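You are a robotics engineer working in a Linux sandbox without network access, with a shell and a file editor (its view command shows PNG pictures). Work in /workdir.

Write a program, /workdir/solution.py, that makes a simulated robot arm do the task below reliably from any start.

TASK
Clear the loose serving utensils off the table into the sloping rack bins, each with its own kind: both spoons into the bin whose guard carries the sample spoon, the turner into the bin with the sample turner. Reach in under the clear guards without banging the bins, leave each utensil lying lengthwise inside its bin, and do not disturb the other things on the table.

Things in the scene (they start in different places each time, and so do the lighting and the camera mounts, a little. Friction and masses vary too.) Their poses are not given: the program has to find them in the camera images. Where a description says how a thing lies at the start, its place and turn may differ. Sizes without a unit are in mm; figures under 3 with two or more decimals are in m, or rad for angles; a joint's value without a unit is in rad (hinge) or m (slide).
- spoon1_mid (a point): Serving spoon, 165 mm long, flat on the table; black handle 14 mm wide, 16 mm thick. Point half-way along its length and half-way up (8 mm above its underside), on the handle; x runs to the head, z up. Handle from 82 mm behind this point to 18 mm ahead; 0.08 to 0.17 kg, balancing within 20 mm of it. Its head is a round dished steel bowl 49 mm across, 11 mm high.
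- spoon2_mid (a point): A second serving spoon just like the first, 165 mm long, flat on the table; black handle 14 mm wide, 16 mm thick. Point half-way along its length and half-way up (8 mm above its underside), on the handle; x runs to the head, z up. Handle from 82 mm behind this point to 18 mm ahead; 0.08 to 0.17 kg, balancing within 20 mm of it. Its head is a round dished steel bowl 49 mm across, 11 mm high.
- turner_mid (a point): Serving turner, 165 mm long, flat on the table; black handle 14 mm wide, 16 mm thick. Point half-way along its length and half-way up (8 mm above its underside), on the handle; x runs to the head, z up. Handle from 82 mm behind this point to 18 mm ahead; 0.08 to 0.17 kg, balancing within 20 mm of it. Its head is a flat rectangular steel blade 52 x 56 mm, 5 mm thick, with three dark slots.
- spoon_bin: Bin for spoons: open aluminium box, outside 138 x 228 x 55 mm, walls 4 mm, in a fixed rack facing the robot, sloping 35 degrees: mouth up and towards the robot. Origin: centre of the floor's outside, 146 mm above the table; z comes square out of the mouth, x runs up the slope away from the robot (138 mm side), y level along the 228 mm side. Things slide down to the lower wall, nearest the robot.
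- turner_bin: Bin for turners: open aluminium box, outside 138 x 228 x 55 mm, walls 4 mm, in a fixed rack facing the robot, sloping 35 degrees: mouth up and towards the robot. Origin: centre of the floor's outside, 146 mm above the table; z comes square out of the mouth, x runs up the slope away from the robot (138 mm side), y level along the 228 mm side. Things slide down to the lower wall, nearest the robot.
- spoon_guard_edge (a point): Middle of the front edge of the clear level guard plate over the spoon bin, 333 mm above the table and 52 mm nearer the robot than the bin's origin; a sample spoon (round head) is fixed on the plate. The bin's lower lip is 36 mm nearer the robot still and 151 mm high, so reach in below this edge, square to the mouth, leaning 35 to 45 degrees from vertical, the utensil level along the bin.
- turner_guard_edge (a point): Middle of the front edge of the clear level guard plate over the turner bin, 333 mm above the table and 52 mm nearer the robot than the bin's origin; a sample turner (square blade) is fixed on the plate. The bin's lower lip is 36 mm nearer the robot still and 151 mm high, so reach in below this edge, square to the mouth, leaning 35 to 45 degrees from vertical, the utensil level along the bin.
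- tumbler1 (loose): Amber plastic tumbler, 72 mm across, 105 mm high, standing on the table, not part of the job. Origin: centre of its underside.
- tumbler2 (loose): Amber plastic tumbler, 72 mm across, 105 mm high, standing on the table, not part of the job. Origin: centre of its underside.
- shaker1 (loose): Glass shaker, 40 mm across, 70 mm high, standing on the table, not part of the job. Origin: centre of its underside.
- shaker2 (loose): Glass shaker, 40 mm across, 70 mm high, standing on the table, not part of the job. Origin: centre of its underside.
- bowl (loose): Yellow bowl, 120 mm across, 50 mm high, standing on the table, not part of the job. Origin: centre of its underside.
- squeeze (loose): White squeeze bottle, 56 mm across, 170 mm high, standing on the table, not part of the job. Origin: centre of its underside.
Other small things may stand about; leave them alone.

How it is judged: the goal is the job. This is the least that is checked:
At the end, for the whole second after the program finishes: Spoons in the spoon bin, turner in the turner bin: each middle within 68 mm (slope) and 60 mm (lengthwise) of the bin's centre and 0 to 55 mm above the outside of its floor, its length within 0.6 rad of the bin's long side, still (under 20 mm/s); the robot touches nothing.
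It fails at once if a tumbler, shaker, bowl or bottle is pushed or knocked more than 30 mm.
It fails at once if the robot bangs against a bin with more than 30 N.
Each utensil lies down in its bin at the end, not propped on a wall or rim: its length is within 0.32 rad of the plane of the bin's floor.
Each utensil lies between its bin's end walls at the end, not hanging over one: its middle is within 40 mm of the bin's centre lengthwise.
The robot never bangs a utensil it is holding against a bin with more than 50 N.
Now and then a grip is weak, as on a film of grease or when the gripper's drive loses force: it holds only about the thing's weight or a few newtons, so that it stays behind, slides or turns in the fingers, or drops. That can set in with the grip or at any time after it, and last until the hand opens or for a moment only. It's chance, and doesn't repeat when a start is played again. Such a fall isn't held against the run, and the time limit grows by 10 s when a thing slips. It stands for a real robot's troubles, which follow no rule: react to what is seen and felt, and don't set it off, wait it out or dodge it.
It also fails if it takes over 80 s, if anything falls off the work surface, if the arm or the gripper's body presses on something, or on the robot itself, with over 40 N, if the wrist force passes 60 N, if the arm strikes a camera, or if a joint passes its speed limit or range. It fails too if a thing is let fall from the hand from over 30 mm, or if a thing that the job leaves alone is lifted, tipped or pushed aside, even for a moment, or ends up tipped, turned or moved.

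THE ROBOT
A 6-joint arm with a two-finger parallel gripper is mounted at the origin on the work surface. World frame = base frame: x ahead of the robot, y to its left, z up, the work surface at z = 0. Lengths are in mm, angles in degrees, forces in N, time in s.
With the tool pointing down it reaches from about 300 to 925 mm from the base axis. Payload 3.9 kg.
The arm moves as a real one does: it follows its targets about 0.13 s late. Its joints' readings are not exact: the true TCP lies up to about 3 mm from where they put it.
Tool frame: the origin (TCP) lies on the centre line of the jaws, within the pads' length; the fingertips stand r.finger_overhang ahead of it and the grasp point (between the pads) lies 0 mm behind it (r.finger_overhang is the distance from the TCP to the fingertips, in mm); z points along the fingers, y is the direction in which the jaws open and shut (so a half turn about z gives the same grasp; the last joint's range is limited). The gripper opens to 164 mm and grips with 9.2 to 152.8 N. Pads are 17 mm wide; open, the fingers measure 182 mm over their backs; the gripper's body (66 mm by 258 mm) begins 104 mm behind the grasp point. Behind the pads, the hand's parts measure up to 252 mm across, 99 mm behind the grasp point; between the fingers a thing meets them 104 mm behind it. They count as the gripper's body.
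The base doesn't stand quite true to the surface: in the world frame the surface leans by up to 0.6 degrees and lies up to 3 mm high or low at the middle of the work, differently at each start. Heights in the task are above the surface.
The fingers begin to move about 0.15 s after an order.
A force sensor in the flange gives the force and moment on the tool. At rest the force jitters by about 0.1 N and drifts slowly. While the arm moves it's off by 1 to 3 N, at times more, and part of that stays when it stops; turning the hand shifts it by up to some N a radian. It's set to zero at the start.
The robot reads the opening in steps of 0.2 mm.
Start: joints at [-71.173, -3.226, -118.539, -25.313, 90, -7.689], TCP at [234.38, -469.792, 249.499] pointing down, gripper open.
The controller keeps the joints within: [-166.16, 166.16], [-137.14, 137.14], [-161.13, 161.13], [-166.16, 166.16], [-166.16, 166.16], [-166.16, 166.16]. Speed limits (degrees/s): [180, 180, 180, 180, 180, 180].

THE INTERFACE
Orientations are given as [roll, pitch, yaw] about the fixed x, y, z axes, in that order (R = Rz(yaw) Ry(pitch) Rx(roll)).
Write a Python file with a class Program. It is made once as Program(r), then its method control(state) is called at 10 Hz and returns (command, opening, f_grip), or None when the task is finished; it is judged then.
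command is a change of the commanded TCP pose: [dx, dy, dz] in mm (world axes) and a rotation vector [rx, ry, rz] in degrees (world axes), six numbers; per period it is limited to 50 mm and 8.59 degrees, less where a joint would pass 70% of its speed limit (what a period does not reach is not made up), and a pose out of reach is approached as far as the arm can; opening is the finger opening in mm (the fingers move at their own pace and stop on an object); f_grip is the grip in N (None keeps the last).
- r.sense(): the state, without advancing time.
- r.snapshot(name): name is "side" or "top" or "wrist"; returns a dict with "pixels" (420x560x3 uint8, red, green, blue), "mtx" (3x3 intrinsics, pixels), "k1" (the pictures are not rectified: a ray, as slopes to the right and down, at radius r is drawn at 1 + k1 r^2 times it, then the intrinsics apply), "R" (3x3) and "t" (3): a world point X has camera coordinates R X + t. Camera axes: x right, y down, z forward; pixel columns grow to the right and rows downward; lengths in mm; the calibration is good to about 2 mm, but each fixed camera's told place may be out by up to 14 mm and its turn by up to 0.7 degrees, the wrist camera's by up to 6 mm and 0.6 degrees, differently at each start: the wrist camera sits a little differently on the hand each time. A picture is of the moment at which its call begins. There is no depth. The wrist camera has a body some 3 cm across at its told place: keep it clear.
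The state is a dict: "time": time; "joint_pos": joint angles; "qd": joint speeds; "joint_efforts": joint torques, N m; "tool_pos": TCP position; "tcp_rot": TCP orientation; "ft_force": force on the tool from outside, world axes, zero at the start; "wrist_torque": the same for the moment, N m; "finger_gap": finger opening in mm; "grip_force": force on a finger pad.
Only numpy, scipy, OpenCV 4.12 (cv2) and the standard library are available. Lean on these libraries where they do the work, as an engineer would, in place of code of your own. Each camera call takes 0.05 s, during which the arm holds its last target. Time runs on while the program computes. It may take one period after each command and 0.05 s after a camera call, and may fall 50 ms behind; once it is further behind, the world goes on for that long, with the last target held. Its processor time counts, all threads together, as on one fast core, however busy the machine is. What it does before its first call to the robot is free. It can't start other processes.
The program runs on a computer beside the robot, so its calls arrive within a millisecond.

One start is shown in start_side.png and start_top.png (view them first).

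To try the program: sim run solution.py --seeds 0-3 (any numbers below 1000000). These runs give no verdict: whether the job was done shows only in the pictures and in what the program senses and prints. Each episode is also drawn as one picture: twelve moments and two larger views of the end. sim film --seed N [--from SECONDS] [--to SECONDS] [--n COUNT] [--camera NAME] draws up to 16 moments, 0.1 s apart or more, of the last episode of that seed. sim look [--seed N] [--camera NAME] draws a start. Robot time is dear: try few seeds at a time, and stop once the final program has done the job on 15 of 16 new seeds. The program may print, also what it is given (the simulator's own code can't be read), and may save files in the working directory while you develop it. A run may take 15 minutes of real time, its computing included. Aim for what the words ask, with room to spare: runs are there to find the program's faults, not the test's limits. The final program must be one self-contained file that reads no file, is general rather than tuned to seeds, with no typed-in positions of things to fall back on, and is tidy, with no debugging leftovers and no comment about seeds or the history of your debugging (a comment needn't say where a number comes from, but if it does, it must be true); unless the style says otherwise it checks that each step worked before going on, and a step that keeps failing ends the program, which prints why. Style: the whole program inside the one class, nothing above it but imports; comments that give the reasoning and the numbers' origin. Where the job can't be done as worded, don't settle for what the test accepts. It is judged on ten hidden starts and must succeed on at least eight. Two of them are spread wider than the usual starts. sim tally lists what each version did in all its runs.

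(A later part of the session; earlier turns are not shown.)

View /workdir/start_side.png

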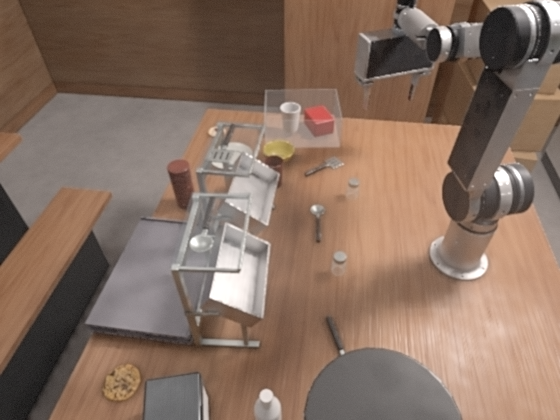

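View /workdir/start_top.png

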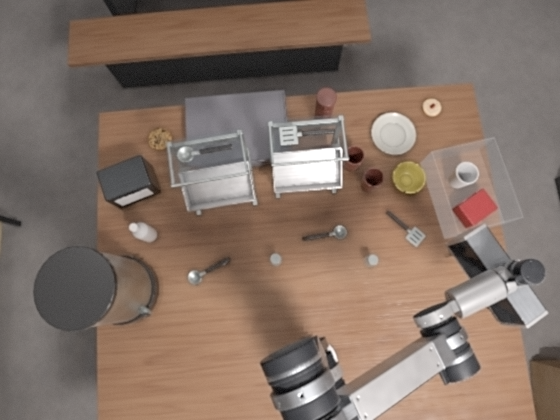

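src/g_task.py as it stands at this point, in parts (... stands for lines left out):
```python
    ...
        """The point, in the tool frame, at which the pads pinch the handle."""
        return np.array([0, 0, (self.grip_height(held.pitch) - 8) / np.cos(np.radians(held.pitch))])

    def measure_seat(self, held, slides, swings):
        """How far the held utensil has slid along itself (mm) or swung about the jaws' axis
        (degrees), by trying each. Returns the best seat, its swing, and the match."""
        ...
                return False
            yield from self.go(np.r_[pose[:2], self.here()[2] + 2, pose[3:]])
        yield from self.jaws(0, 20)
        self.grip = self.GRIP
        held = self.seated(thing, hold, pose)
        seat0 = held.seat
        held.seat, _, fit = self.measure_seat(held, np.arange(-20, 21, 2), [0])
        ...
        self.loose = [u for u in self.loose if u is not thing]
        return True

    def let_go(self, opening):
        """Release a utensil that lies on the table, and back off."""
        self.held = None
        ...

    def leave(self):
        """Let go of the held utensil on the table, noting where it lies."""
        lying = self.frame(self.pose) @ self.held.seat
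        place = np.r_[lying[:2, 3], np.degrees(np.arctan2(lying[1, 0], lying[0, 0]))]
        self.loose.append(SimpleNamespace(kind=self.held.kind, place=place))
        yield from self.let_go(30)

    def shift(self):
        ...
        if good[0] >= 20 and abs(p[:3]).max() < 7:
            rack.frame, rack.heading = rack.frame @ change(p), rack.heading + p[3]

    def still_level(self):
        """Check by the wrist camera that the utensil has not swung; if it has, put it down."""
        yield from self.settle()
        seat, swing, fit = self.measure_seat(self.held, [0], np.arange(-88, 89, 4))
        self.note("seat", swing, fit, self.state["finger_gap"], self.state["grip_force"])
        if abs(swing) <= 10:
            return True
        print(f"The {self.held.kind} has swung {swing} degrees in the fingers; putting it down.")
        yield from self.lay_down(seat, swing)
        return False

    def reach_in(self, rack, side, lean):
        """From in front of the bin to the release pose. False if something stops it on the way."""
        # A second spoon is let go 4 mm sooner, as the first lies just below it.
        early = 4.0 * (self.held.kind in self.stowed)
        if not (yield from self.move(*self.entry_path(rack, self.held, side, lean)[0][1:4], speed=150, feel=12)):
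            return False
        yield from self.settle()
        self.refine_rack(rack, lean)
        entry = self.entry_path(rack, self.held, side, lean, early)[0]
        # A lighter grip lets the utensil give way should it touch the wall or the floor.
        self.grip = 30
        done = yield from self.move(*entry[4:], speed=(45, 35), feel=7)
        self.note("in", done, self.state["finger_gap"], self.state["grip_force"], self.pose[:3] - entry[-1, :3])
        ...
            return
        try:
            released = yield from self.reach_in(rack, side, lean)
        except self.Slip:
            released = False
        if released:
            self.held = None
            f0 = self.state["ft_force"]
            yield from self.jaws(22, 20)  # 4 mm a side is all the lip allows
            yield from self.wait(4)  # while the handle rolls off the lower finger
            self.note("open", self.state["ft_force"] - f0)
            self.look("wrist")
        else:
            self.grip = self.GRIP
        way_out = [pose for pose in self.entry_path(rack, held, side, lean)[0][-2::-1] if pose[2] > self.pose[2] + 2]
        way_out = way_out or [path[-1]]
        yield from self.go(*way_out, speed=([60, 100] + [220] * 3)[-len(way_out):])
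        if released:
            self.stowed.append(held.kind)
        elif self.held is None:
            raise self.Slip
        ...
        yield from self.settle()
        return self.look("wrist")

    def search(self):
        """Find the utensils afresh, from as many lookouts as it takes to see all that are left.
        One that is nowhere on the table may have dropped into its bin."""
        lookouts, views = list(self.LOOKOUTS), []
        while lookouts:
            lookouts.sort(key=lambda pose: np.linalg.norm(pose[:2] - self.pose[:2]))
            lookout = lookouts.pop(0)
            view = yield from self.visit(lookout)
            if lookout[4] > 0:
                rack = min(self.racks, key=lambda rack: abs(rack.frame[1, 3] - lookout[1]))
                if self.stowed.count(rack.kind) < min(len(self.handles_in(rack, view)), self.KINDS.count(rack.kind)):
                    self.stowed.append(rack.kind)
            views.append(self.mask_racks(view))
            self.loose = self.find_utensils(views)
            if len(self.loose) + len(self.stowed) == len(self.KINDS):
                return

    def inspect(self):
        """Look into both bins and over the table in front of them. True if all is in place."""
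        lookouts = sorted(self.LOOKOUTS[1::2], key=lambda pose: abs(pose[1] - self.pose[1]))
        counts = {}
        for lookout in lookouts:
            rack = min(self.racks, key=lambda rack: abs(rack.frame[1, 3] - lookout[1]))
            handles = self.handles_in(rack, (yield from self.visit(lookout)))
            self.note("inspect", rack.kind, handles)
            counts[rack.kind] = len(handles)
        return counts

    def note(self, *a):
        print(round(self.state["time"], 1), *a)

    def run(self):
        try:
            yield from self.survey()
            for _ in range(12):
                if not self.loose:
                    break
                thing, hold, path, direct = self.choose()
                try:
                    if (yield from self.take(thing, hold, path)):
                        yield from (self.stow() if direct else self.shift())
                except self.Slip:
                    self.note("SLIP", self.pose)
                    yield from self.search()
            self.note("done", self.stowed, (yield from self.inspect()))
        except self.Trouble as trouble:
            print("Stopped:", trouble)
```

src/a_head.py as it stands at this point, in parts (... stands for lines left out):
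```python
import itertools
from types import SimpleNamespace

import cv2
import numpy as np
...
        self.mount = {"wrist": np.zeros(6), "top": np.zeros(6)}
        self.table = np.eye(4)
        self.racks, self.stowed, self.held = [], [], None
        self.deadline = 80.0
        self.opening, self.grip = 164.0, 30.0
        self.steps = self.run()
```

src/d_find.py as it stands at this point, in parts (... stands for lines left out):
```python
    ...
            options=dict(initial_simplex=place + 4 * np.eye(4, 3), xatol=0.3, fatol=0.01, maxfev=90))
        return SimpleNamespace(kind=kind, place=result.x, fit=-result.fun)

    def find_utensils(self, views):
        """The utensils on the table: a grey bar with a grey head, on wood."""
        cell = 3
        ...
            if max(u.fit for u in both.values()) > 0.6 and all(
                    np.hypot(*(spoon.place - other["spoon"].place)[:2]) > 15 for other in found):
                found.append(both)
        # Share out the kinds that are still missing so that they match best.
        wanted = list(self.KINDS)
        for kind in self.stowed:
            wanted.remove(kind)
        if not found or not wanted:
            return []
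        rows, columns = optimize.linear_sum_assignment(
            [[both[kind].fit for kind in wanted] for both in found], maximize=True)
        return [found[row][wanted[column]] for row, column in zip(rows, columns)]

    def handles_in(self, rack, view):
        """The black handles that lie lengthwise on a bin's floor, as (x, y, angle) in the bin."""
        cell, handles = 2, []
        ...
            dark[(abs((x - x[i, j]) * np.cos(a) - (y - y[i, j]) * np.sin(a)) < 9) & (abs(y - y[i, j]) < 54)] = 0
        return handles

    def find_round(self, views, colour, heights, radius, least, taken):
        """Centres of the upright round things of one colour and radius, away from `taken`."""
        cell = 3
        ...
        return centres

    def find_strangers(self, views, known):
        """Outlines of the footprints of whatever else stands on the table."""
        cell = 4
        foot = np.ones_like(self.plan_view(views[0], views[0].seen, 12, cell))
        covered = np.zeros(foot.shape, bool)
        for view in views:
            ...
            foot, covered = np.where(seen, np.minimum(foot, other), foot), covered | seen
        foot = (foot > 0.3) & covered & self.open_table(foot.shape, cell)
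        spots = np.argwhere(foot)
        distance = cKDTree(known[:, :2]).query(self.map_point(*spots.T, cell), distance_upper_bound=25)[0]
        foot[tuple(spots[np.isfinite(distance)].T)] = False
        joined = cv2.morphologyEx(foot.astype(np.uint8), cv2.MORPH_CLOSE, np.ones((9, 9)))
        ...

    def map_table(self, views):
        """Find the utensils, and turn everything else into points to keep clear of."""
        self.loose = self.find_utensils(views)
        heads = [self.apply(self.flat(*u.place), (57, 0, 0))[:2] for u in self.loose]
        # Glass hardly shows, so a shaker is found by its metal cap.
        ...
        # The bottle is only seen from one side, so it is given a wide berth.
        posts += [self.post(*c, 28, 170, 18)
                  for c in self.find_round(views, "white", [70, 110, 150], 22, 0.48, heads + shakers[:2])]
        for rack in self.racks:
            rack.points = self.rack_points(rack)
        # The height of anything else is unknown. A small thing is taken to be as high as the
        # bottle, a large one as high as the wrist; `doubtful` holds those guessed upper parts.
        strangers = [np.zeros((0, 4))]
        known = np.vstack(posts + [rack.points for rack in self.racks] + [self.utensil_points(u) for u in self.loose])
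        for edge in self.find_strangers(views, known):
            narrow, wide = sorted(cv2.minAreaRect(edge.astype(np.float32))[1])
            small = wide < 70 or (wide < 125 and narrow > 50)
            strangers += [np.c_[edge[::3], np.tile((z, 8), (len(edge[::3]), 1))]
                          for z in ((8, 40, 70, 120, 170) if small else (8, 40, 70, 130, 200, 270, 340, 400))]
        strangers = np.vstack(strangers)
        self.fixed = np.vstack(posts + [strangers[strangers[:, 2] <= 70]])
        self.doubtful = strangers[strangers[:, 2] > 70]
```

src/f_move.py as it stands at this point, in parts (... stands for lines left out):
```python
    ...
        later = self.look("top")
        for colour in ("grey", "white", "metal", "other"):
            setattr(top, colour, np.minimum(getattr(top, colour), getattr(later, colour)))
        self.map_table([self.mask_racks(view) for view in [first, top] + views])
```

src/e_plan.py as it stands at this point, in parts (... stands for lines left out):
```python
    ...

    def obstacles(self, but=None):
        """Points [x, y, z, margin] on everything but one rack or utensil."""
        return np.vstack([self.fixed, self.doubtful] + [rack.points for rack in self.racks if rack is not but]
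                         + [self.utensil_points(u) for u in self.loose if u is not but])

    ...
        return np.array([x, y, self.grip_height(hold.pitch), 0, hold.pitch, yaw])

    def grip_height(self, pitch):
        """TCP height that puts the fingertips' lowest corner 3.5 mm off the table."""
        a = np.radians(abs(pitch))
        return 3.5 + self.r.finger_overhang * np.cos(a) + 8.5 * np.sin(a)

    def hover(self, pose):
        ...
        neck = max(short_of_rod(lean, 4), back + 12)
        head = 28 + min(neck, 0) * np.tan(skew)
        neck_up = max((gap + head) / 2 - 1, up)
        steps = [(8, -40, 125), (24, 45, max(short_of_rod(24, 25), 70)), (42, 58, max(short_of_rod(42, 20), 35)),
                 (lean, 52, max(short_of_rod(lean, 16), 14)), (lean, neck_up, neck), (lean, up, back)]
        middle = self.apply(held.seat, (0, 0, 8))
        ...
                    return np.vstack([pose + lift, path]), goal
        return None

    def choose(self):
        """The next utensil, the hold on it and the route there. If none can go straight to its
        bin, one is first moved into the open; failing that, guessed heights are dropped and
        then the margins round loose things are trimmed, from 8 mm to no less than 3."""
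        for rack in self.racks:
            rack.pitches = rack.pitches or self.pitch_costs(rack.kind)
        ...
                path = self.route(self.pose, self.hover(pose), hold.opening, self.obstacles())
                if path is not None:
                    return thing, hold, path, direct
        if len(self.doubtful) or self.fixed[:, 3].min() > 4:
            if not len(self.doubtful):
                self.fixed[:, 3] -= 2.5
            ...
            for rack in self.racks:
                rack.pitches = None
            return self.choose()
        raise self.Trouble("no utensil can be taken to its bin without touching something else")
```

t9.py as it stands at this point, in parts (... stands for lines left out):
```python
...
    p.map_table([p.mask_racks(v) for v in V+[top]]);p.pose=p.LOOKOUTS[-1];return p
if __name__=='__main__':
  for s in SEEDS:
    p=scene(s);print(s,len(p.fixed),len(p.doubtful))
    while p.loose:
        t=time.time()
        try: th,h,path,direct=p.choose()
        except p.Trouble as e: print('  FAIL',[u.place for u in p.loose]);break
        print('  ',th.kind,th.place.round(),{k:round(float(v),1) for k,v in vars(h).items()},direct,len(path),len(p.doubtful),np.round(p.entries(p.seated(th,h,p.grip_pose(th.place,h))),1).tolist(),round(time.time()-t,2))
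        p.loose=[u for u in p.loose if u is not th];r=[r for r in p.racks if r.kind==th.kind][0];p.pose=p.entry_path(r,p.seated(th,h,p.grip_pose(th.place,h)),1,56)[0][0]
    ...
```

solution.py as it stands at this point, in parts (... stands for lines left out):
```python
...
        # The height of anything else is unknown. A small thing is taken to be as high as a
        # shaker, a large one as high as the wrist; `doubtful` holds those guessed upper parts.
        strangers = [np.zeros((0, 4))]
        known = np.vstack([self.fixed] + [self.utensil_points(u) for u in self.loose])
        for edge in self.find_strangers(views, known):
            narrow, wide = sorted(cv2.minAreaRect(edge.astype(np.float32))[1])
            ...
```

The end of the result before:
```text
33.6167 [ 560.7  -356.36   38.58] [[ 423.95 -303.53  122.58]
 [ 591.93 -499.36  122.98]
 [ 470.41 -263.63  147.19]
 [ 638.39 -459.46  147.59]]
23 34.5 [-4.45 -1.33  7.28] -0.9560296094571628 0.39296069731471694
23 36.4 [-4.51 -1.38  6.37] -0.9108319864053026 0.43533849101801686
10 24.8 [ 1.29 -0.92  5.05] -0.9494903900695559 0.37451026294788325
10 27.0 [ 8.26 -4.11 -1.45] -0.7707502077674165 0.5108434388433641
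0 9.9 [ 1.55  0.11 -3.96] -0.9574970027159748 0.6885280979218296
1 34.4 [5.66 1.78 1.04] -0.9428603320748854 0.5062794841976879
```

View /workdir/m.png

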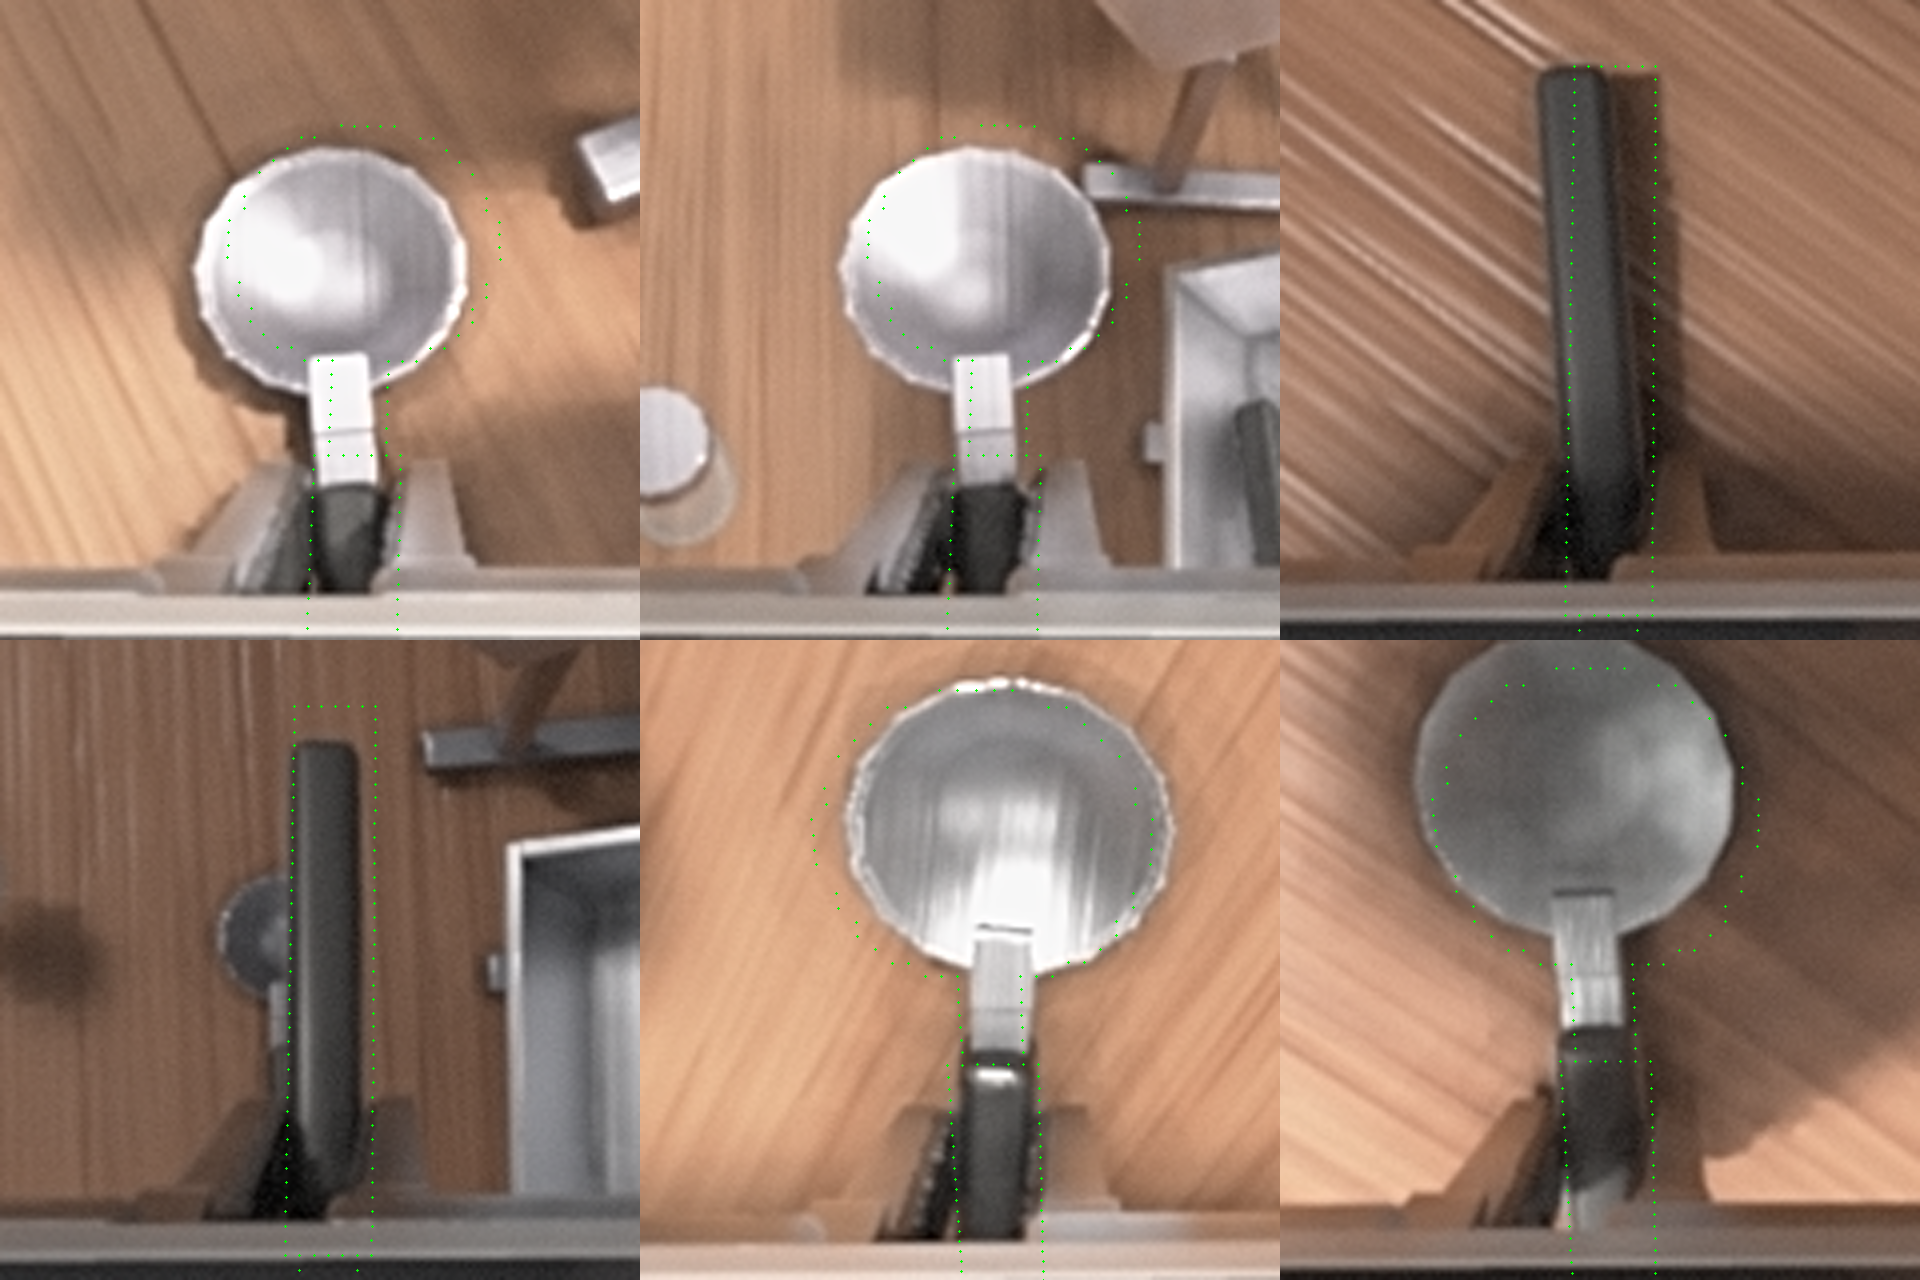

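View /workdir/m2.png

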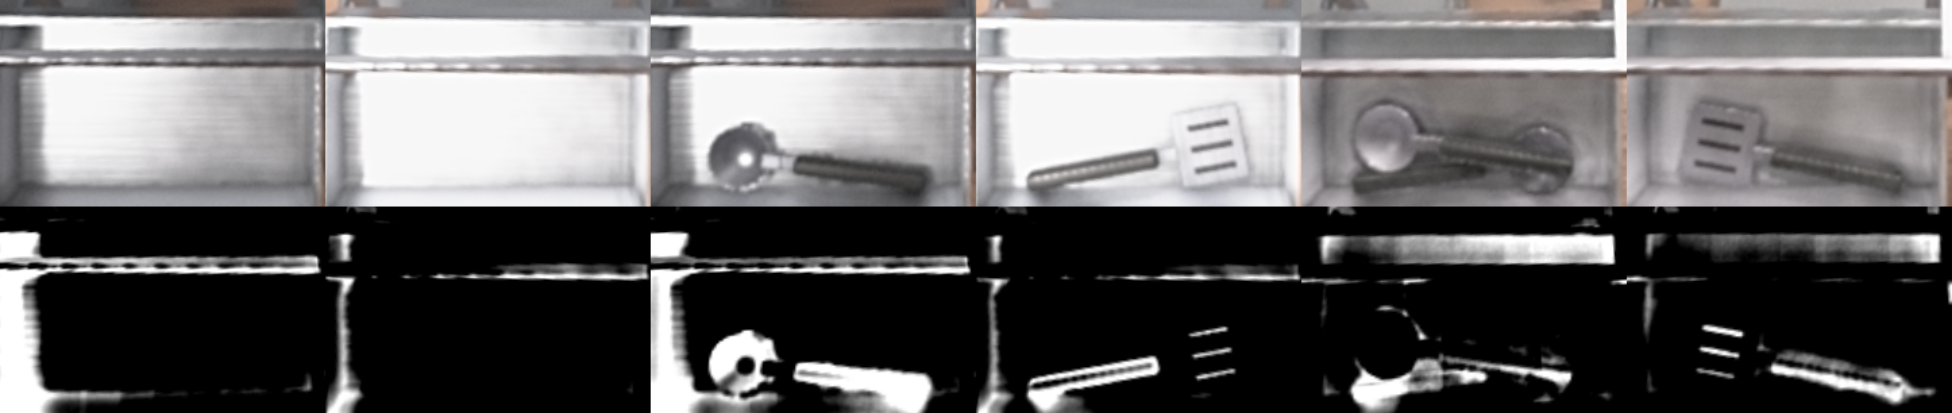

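```bash
cd /workdir/src; python3 - <<'E'
s=open('g_task.py').read()
a=s.index("    def measure_seat");b=s.index("    def let_go")
s=s[:a]+'''    def seat_match(self, held):
        """Take a picture; returns a function that tells how well a seat (the utensil's frame in
        the tool frame) agrees with it."""
        view = self.mask_racks(self.look("wrist"))
        points, grey = self.utensil_pattern(held.kind)
        P = self.camera(view, view.tool)
        return lambda seat: self.likeness([view], [P], self.apply(seat, points), grey)

    def lying(self, held):
        """[x, y, heading] of the held utensil."""
        T = self.frame(self.pose) @ held.seat
        return np.r_[T[:2, 3], np.degrees(np.arctan2(T[1, 0], T[0, 0]))]

    def grip_handle(self, thing, hold):
        """Shut the jaws gently and measure how the handle has come to lie between them: it may
        slide as it swings round, and the corners of pitched pads may leave it a little askew."""
        yield from self.jaws(0, 20)
        self.grip = self.GRIP
        yield from self.wait(1)
        held = self.seated(thing, hold, self.pose)
        match, square = self.seat_match(held), held.seat

        def seat(slide, skew):
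            return square @ self.flat(hold.along, 0, skew) @ self.flat(slide - hold.along, 0, 0)

        rough = max(itertools.product(range(-18, 19, 6), range(-9, 10, 3)), key=lambda p: match(seat(*p)))
        slide, held.skew = max(itertools.product(rough[0] + np.arange(-4, 5, 2), rough[1] + np.arange(-2, 3)),
                               key=lambda p: match(seat(*p)))
        if match(seat(slide, held.skew)) < 0.6:  # the picture is no help
            slide, held.skew = 0, 0
        held.seat = seat(slide, held.skew)
        self.note("grip", self.state["finger_gap"], slide, held.skew, match(held.seat))
        thing.place = self.lying(held)
        return held

    def take(self, thing, hold, path):
        """Look again from close by, come down and grip. False if that has to be planned anew."""
        self.opening = hold.opening
        yield from self.go(*path)
        yield from self.settle()
        views, expected = [self.mask_racks(self.look("wrist"))], thing.place
        for slide in (0, -20, 20):
            guess = np.r_[self.apply(self.flat(*expected), (slide, 0, 0))[:2], expected[2]]
            seen = self.fit_utensil(views, thing.kind, guess)
            if seen.fit > 0.75:
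                break
        self.note("look", thing.kind, seen.place - thing.place, seen.fit, [round(v) for v in vars(hold).values()])
        if seen.fit < 0.55:
            yield from self.search()
            return False
        thing.place, points = seen.place, self.obstacles(but=thing)
        pose = self.grip_pose(thing.place, hold)
        if abs(pose - self.grip_pose(expected, hold)).max() > 10 or self.hold_room(thing, hold, points) < -3:
            return False
        # The table is very stiff (about 23 N per mm), so the last 5 mm are crept.
        rise = self.hover(pose) - pose
        if not (yield from self.move(pose + 0.7 * rise, pose + 0.1 * rise, pose, speed=(100, 100, 20), feel=6)):
            if self.here()[2] > pose[2] + 6:  # a finger has come down on top of something
                yield from self.go(self.hover(pose), speed=150)
                return False
            yield from self.go(np.r_[pose[:2], self.here()[2] + 1.5, pose[3:]])
        held = yield from self.grip_handle(thing, hold)
        square = self.pose + (0, 0, 0, 0, 0, held.skew)
        if abs(held.skew) > 3 and self.pose_room(square, 20, points)[0] >= -2:
            yield from self.jaws(20, 20)
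            yield from self.go(square)
            held = yield from self.grip_handle(thing, hold)
        if not 11 < self.state["finger_gap"] < 18:
            yield from self.let_go(hold.opening)
            return False
        self.held = held
        self.loose = [u for u in self.loose if u is not thing]
        return True

'''+s[b:]
a=s.index("        lying = self.frame(self.pose) @ self.held.seat");b=s.index("        yield from self.let_go(30)")
s=s[:a]+"        self.loose.append(SimpleNamespace(kind=self.held.kind, place=self.lying(self.held)))\n"+s[b:]
a=s.index("    def still_level");b=s.index("    def reach_in")
s=s[:a]+'''    def still_level(self):
        """Check by the wrist camera that the utensil has not swung about the jaws' axis, as it
        does in a weak grip. If it has, put it down to be taken afresh."""
        yield from self.settle()
        held = self.held
        match, pad = self.seat_match(held), self.pad(held)

        def seat(swing, skew):
            return (self.rigid((0, np.radians(swing), 0), pad) @ self.rigid((0, 0, np.radians(skew)))
                    @ self.rigid(shift=-pad) @ held.seat)

        fits = {p: match(seat(*p)) for p in itertools.product(range(-90, 91, 6), (-4, -2, 0, 2, 4))}
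        best = max(fits, key=fits.get)
        level = max(fit for (swing, _), fit in fits.items() if abs(swing) <= 6)
        self.note("seat", best, fits[best], level, self.state["finger_gap"], self.state["grip_force"])
        if level > fits[best] - (0.05 if fits[best] > 0.8 else 0.15):
            return True
        print(f"The {held.kind} has swung about {abs(best[0])} degrees in the fingers; putting it down.")
        yield from self.lay_down(seat(*best), best[0])
        return False

'''+s[b:]
s=s.replace('''        except self.Slip:
            released = False
''','''        except self.Slip:
            # Dropped beyond the lip, it is in the bin already; the last look will tell if not.
            released = self.apply(np.linalg.inv(rack.frame), self.here())[0] > -80
            print(f"The {held.kind} slipped out at the bin's mouth.")
''').replace('''        if released:
            self.held = None
            f0''','''        if released and self.held:
            self.held = None
            f0''').replace('''        else:
            self.grip = self.GRIP
        way_out''','''        self.grip = self.GRIP
        way_out''')
a=s.index("    def search(")
s=s[:a]+'''    def search(self):
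        """Find the utensils afresh, from as many lookouts as it takes to see all that are left."""
        lookouts, views, missing = list(self.LOOKOUTS), [], self.missing()
        while lookouts:
            # The lookouts that face the racks show less of the table, so they come later.
            lookouts.sort(key=lambda pose: np.linalg.norm(pose[:2] - self.pose[:2]) + 15 * pose[4])
            views.append(self.mask_racks((yield from self.visit(lookouts.pop(0)))))
            self.loose = self.find_utensils(views, missing)
            if len(self.loose) == len(missing):
                return

    def missing(self):
        """The kinds of the utensils that are not in their bins yet."""
        return list((Counter(self.KINDS) - Counter(self.stowed)).elements())

    def inspect(self):
        """Look into both bins and over the table in front of them. Whatever has bounced out
        is to be done again; a bin in which no handle lies lengthwise ends the job."""
        views, empty = [], []
        for lookout in sorted(self.LOOKOUTS[1::2], key=lambda pose: abs(pose[1] - self.pose[1])):
            rack = min(self.racks, key=lambda rack: abs(rack.frame[1, 3] - lookout[1]))
            view = yield from self.visit(lookout)
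            if not self.handle_lies_in(rack, view):
                empty.append(rack.kind)
            views.append(self.mask_racks(view))
        self.loose = [u for u in self.find_utensils(views, self.KINDS) if u.fit > 0.7]
        for thing in self.loose:
            self.stowed.remove(thing.kind)
        if empty and not self.loose:
            raise self.Trouble(f"no {empty[0]} can be seen lying lengthwise in its bin")

    def note(self, *a):
        print(round(self.state["time"], 1), *a)

    def run(self):
        """The whole job, one order per period."""
        try:
            yield from self.survey()
            for _ in range(12):
                if not self.loose and self.missing():
                    yield from self.search()
                    if not self.loose:
                        raise self.Trouble(f"a {self.missing()[0]} is nowhere to be seen on the table")
                if not self.loose:
                    if self.state["time"] < 73:  # the last look takes 5 of the 80 s
                        yield from self.inspect()
                    if not self.loose:
                        print("All three utensils are in their bins.")
                        return
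                thing, hold, path, direct = self.choose()
                try:
                    if (yield from self.take(thing, hold, path)):
                        yield from (self.stow() if direct else self.shift())
                except self.Slip:
                    print(f"The {thing.kind} slipped out of the fingers; looking for it.")
                    self.note("SLIP", self.pose)
                    yield from self.search()
            raise self.Trouble("too many attempts have failed")
        except self.Trouble as trouble:
            print(f"Stopped: {trouble}.")
'''
open('g_task.py','w').write(s)

s=open('a_head.py').read()
s=s.replace("import itertools\n","import itertools\nfrom collections import Counter\n").replace("        self.deadline = 80.0\n","")
open('a_head.py','w').write(s)

s=open('d_find.py').read()
s=s.replace("def find_utensils(self, views):","def find_utensils(self, views, wanted):").replace("self.find_utensils(views)","self.find_utensils(views, self.KINDS)")
s=s.replace('''        wanted = list(self.KINDS)
        for kind in self.stowed:
            wanted.remove(kind)
''','').replace("Share out the kinds that are still missing","Share out the wanted kinds")
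a=s.index("    def handles_in");b=s.index("    def find_round")
s=s[:a]+'''    def handle_lies_in(self, rack, view):
        """Does a black handle, darker than both its flanks, lie lengthwise on the bin's floor?"""
        cell = 2
        x, y = np.mgrid[-80:41:cell, -110:111:cell].astype(float)
        floor = self.in_bin(np.dstack([x, y, np.full(x.shape, 14)]))
        light = self.sample(view.light, self.project(self.camera(view) @ rack.frame, floor))
        u, v = np.mgrid[-30:31, -30:31] * cell
        best = 0
        for a in np.radians(np.arange(-30, 31, 3)):
            across, on_handle = u * np.cos(a) - v * np.sin(a), abs(u * np.sin(a) + v * np.cos(a)) < 46
            strips = [on_handle & (abs(across - offset) < 4) for offset in (-15, 0, 15)]
            below, middle, above = (cv2.filter2D(light, -1, strip / strip.sum()) for strip in strips)
            ridge = (np.minimum(below, above) + (below + above) / 2) / 2 - middle
            best = max(best, ridge[(x > -62) & (x < 0) & (abs(y) < 64)].max())
        self.note("bin", rack.kind, best)
        return best > 0.15

'''+s[b:]
s=s.replace('''        for rack in self.racks:
            rack.points''','''        # A dinner plate stands about as well; it is flat, unlike the other large things.
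        posts += [self.post(*c, 86, 25, 8) for c in self.find_round(views, "grey", [15], 84, 0.7, [])]
        for rack in self.racks:
            rack.points''')
s=s.replace('''        for edge in self.find_strangers(views, known):''','''        for edge in self.find_strangers(views, known):''')
s=s.replace('''        distance = cKDTree(known[:, :2])''','''        # What a known thing hides from above is no stranger either.
        eye = self.apply(np.linalg.inv(views[0].told @ self.table), (0, 0, 0))
        hidden = eye + (known[:, :3] - eye) * (eye[2] - 12) / (eye[2] - known[:, 2:3])
        distance = cKDTree(np.vstack([known[:, :2], hidden[:, :2]]))''').replace(").query(self.map_point(*spots.T, cell), distance_upper_bound=25)[0]",").query(\n            self.map_point(*spots.T, cell), distance_upper_bound=22)[0]")
s=s.replace('stands on the table."""\n        cell = 4','stands on the table.\n        The first view is the one from above."""\n        cell = 4')
s=s.replace("`doubtful` holds those guessed upper parts.","").replace("as high as the wrist; ","as high as the wrist.")
s=s.replace('''        strangers = np.vstack(strangers)
        self.fixed = np.vstack(posts + [strangers[strangers[:, 2] <= 70]])
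        self.doubtful = strangers[strangers[:, 2] > 70]
''','''        self.fixed = np.vstack(posts + strangers)
''').replace("strangers = [np.zeros((0, 4))]","strangers = []")
open('d_find.py','w').write(s)

s=open('f_move.py').read()
s=s.replace("[first, top] + views","[top, first] + views")
open('f_move.py','w').write(s)

s=open('e_plan.py').read()
s=s.replace("[self.fixed, self.doubtful]","[self.fixed]").replace("return 3.5 +","return 2.5 +").replace("corner 3.5 mm","corner 2.5 mm").replace("(8, -40, 125)","(8, -62, 125)")
a=s.index("        if len(self.doubtful) or");b=s.index("        raise self.Trouble(\"no utensil can")
s=s[:a]+'''        if self.trim < 5:
            self.trim += 2.5
            return self.choose()
'''+s[b:]
s=s.replace("failing that, guessed heights are dropped and\n        then the margins round loose things are trimmed, from 8 mm to no less than 3.","failing that, the margins round the\n        things on the table are trimmed, from 8 mm to no less than 3.")
s=s.replace("[self.fixed] +","[self.fixed - (0, 0, -self.trim, self.trim)] +").replace("self.fixed - (0, 0, -self.trim, self.trim)","self.fixed + (0, 0, self.trim, -self.trim)")
s=s.replace("    def choose(self):","    def choose(self, trim=0.0):").replace("        for rack in self.racks:\n            rack.pitches = rack.pitches or","        self.trim = trim\n        for rack in self.racks:\n            rack.pitches = rack.pitches or").replace("""        if self.trim < 5:
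            self.trim += 2.5
            return self.choose()""","""        if trim < 5:
            return self.choose(trim + 2.5)""")
open('e_plan.py','w').write(s)
E
cd ..; sed -i 's/V+\[top\]\])/[top]+V])/; s/len(p.doubtful)/getattr(p,"trim",0)/g' t9.py
cat > t17.py <<'E'
from t9 import *
Program.note=lambda s,*a:print(*a)
for s,t,k in ((10,13.4,0),(10,19.6,1),(10,60.9,0),(10,62.3,1),(23,52.7,0),(23,54,1)):
    p,v=replay(s,t);p.handle_lies_in(p.racks[k],v)
rows=[]
for s in SEEDS:
    p=scene(s);_,look,sh=load(f'sv{s}');top=look(0,'top')
    im=p.plan_view(top,top.rgb,0,2).copy();px=lambda P:np.round((np.asarray(P)[:,:2]-[120,-680])/2)[:,::-1].astype(np.int32)
    F=p.fixed[p.fixed[:,2].argsort()]
    for q,z in zip(px(F),F[:,2]): cv2.circle(im,tuple(q.tolist()),1,(0,255,0) if z<110 else (0,0,255) if z<200 else (255,0,0),-1)
    rows.append(im[::-1,::-1])
cv2.imwrite('m.png',np.hstack([np.vstack(rows[:4]),np.vstack(rows[4:])])[...,::-1])
E
python3 t17.py; python3 t9.py | grep -v '^\[' | cut -c1-200
```

View /workdir/m.png

```text
bin spoon 0.26523876
bin turner 0.1696825
bin spoon 0.46883726
bin turner 0.43097544
bin spoon 0.4344492
bin turner 0.34832525
0 2416 0
   spoon [452.  53. 103.] {'along': 2.0, 'twist': 15.0, 'flip': 0.0, 'pitch': -22.0, 'opening': 31.5, 'cost': 3.0} True 1 0.0 [[1.1, -1.0, 56.5], [1.1, 1.0, 56.5]] 0.36
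   spoon [471. 329. 101.] {'along': -5.7, 'twist': -45.0, 'flip': 0.0, 'pitch': 32.0, 'opening': 50.9, 'cost': 4.8} True 3 0.0 [[1.7, -1.0, 58.0], [1.7, 1.0, 58.0]] 0.21
   turner [ 595. -322.   41.] {'along': 2.0, 'twist': 15.0, 'flip': 0.0, 'pitch': 0.0, 'opening': 31.5, 'cost': 2.8} True 2 5.0 [[0.0, -1.0, 58.0], [0.0, 1.0, 58.0]] 0.67
1 2532 0
   spoon [ 515. -276.   12.] {'along': 2.0, 'twist': 0.0, 'flip': 0.0, 'pitch': -12.0, 'opening': 28.0, 'cost': 1.4} True 2 0.0 [[0.2, -1.0, 56.5]] 0.42
   turner [478. -55. 147.] {'along': -12.0, 'twist': 0.0, 'flip': 0.0, 'pitch': -22.0, 'opening': 28.0, 'cost': 2.1} True 3 0.0 [[0.0, 1.0, 58.0], [4.6, -1.0, 53.5]] 0.24
   spoon [411. 172.  67.] {'along': 2.0, 'twist': -30.0, 'flip': 0.0, 'pitch': -12.0, 'opening': 39.8, 'cost': 2.2} True 3 0.0 [[0.2, -1.0, 56.5]] 0.11
5 3038 0
   spoon [ 425. -280.  327.] {'along': 2.0, 'twist': 0.0, 'flip': 0.0, 'pitch': 0.0, 'opening': 28.0, 'cost': 1.1} True 1 0.0 [[0.0, -1.0, 58.0], [0.0, 1.0, 58.0]] 0.45
   spoon [403. 357. 118.] {'along': 2.0, 'twist': -30.0, 'flip': 0.0, 'pitch': 0.0, 'opening': 39.8, 'cost': 2.0} True 1 0.0 [[0.0, -1.0, 58.0], [0.0, 1.0, 58.0]] 0.24
   turner [ 478. -128.  151.] {'along': 2.0, 'twist': -15.0, 'flip': 0.0, 'pitch': -22.0, 'opening': 31.5, 'cost': 2.5} False 3 0.0 [[2.9, -1.0, 55.0], [4.6, 1.0, 53.5]] 0.39
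7 2656 0
   turner [373. 276. 290.] {'along': 2.0, 'twist': 0.0, 'flip': 0.0, 'pitch': 0.0, 'opening': 28.0, 'cost': 1.1} True 1 0.0 [[0.0, -1.0, 58.0], [0.0, 1.0, 58.0]] 0.34
   spoon [ 379. -241.  122.] {'along': 2.0, 'twist': -15.0, 'flip': 0.0, 'pitch': 22.0, 'opening': 31.5, 'cost': 2.4} True 2 0.0 [[1.1, 1.0, 56.5]] 0.22
   spoon [ 554. -165.  169.] {'along': 2.0, 'twist': 0.0, 'flip': 180.0, 'pitch': 32.0, 'opening': 28.0, 'cost': 5.0} True 3 0.0 [[1.7, 1.0, 58.0], [4.6, -1.0, 55.0]] 0.15
10 2288 0
   turner [ 450. -227.  284.] {'along': 2.0, 'twist': 0.0, 'flip': 0.0, 'pitch': 0.0, 'opening': 28.0, 'cost': 1.4} True 1 0.0 [[0.0, -1.0, 58.0], [0.0, 1.0, 58.0]] 0.51
   spoon [491. 219. 232.] {'along': -12.0, 'twist': -15.0, 'flip': 180.0, 'pitch': 22.0, 'opening': 31.5, 'cost': 3.2} True 3 0.0 [[0.0, 1.0, 58.0], [1.1, -1.0, 56.5]] 0.36
   spoon [523.  29.  87.] {'along': -34.5, 'twist': 60.0, 'flip': 0.0, 'pitch': -22.0, 'opening': 77.4, 'cost': 4.9} True 3 0.0 [[0.0, -1.0, 58.0], [2.9, 1.0, 55.0]] 0.17
15 2608 0
   turner [331. 293. 293.] {'along': 2.0, 'twist': 0.0, 'flip': 0.0, 'pitch': 0.0, 'opening': 28.0, 'cost': 1.1} True 1 0.0 [[0.0, -1.0, 58.0], [0.0, 1.0, 58.0]] 0.46
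   spoon [ 481. -213.  238.] {'along': 2.0, 'twist': 0.0, 'flip': 180.0, 'pitch': 22.0, 'opening': 28.0, 'cost': 3.0} True 3 0.0 [[1.1, -1.0, 56.5], [2.9, 1.0, 55.0]] 0.32
   spoon [520.  22.  93.] {'along': -20.5, 'twist': 60.0, 'flip': 0.0, 'pitch': -32.0, 'opening': 77.4, 'cost': 6.2} True 3 0.0 [[1.7, -1.0, 58.0], [3.4, 1.0, 56.5]] 0.2
18 2256 0
   spoon [ 484. -377.   18.] {'along': 2.0, 'twist': 30.0, 'flip': 0.0, 'pitch': -12.0, 'opening': 39.8, 'cost': 1.5} True 2 0.0 [[0.0, -1.0, 58.0], [0.0, 1.0, 58.0]] 0.47
   turner [487. 275.  63.] {'along': 2.0, 'twist': -30.0, 'flip': 0.0, 'pitch': 22.0, 'opening': 39.8, 'cost': 2.2} True 3 0.0 [[0.0, 1.0, 58.0]] 0.3
   spoon [476. -20.  83.] {'along': -20.5, 'twist': -60.0, 'flip': 0.0, 'pitch': 12.0, 'opening': 77.4, 'cost': 4.0} True 2 0.0 [[0.0, -1.0, 58.0], [0.2, 1.0, 56.5]] 0.19
23 2806 0
   turner [ 561. -347.   77.] {'along': 2.0, 'twist': 0.0, 'flip': 0.0, 'pitch': -12.0, 'opening': 28.0, 'cost': 1.4} True 2 0.0 [[0.0, -1.0, 58.0], [0.0, 1.0, 58.0]] 0.45
   spoon [395. 186. 228.] {'along': 2.0, 'twist': 0.0, 'flip': 180.0, 'pitch': -22.0, 'opening': 28.0, 'cost': 3.1} True 3 0.0 [[1.1, -1.0, 56.5], [1.1, 1.0, 56.5]] 0.21
   spoon [ 503. -162.   92.] {'along': 2.0, 'twist': -30.0, 'flip': 0.0, 'pitch': 32.0, 'opening': 39.8, 'cost': 5.6} True 3 0.0 [[1.7, 1.0, 58.0], [3.4, -1.0, 56.5]] 0.14
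```

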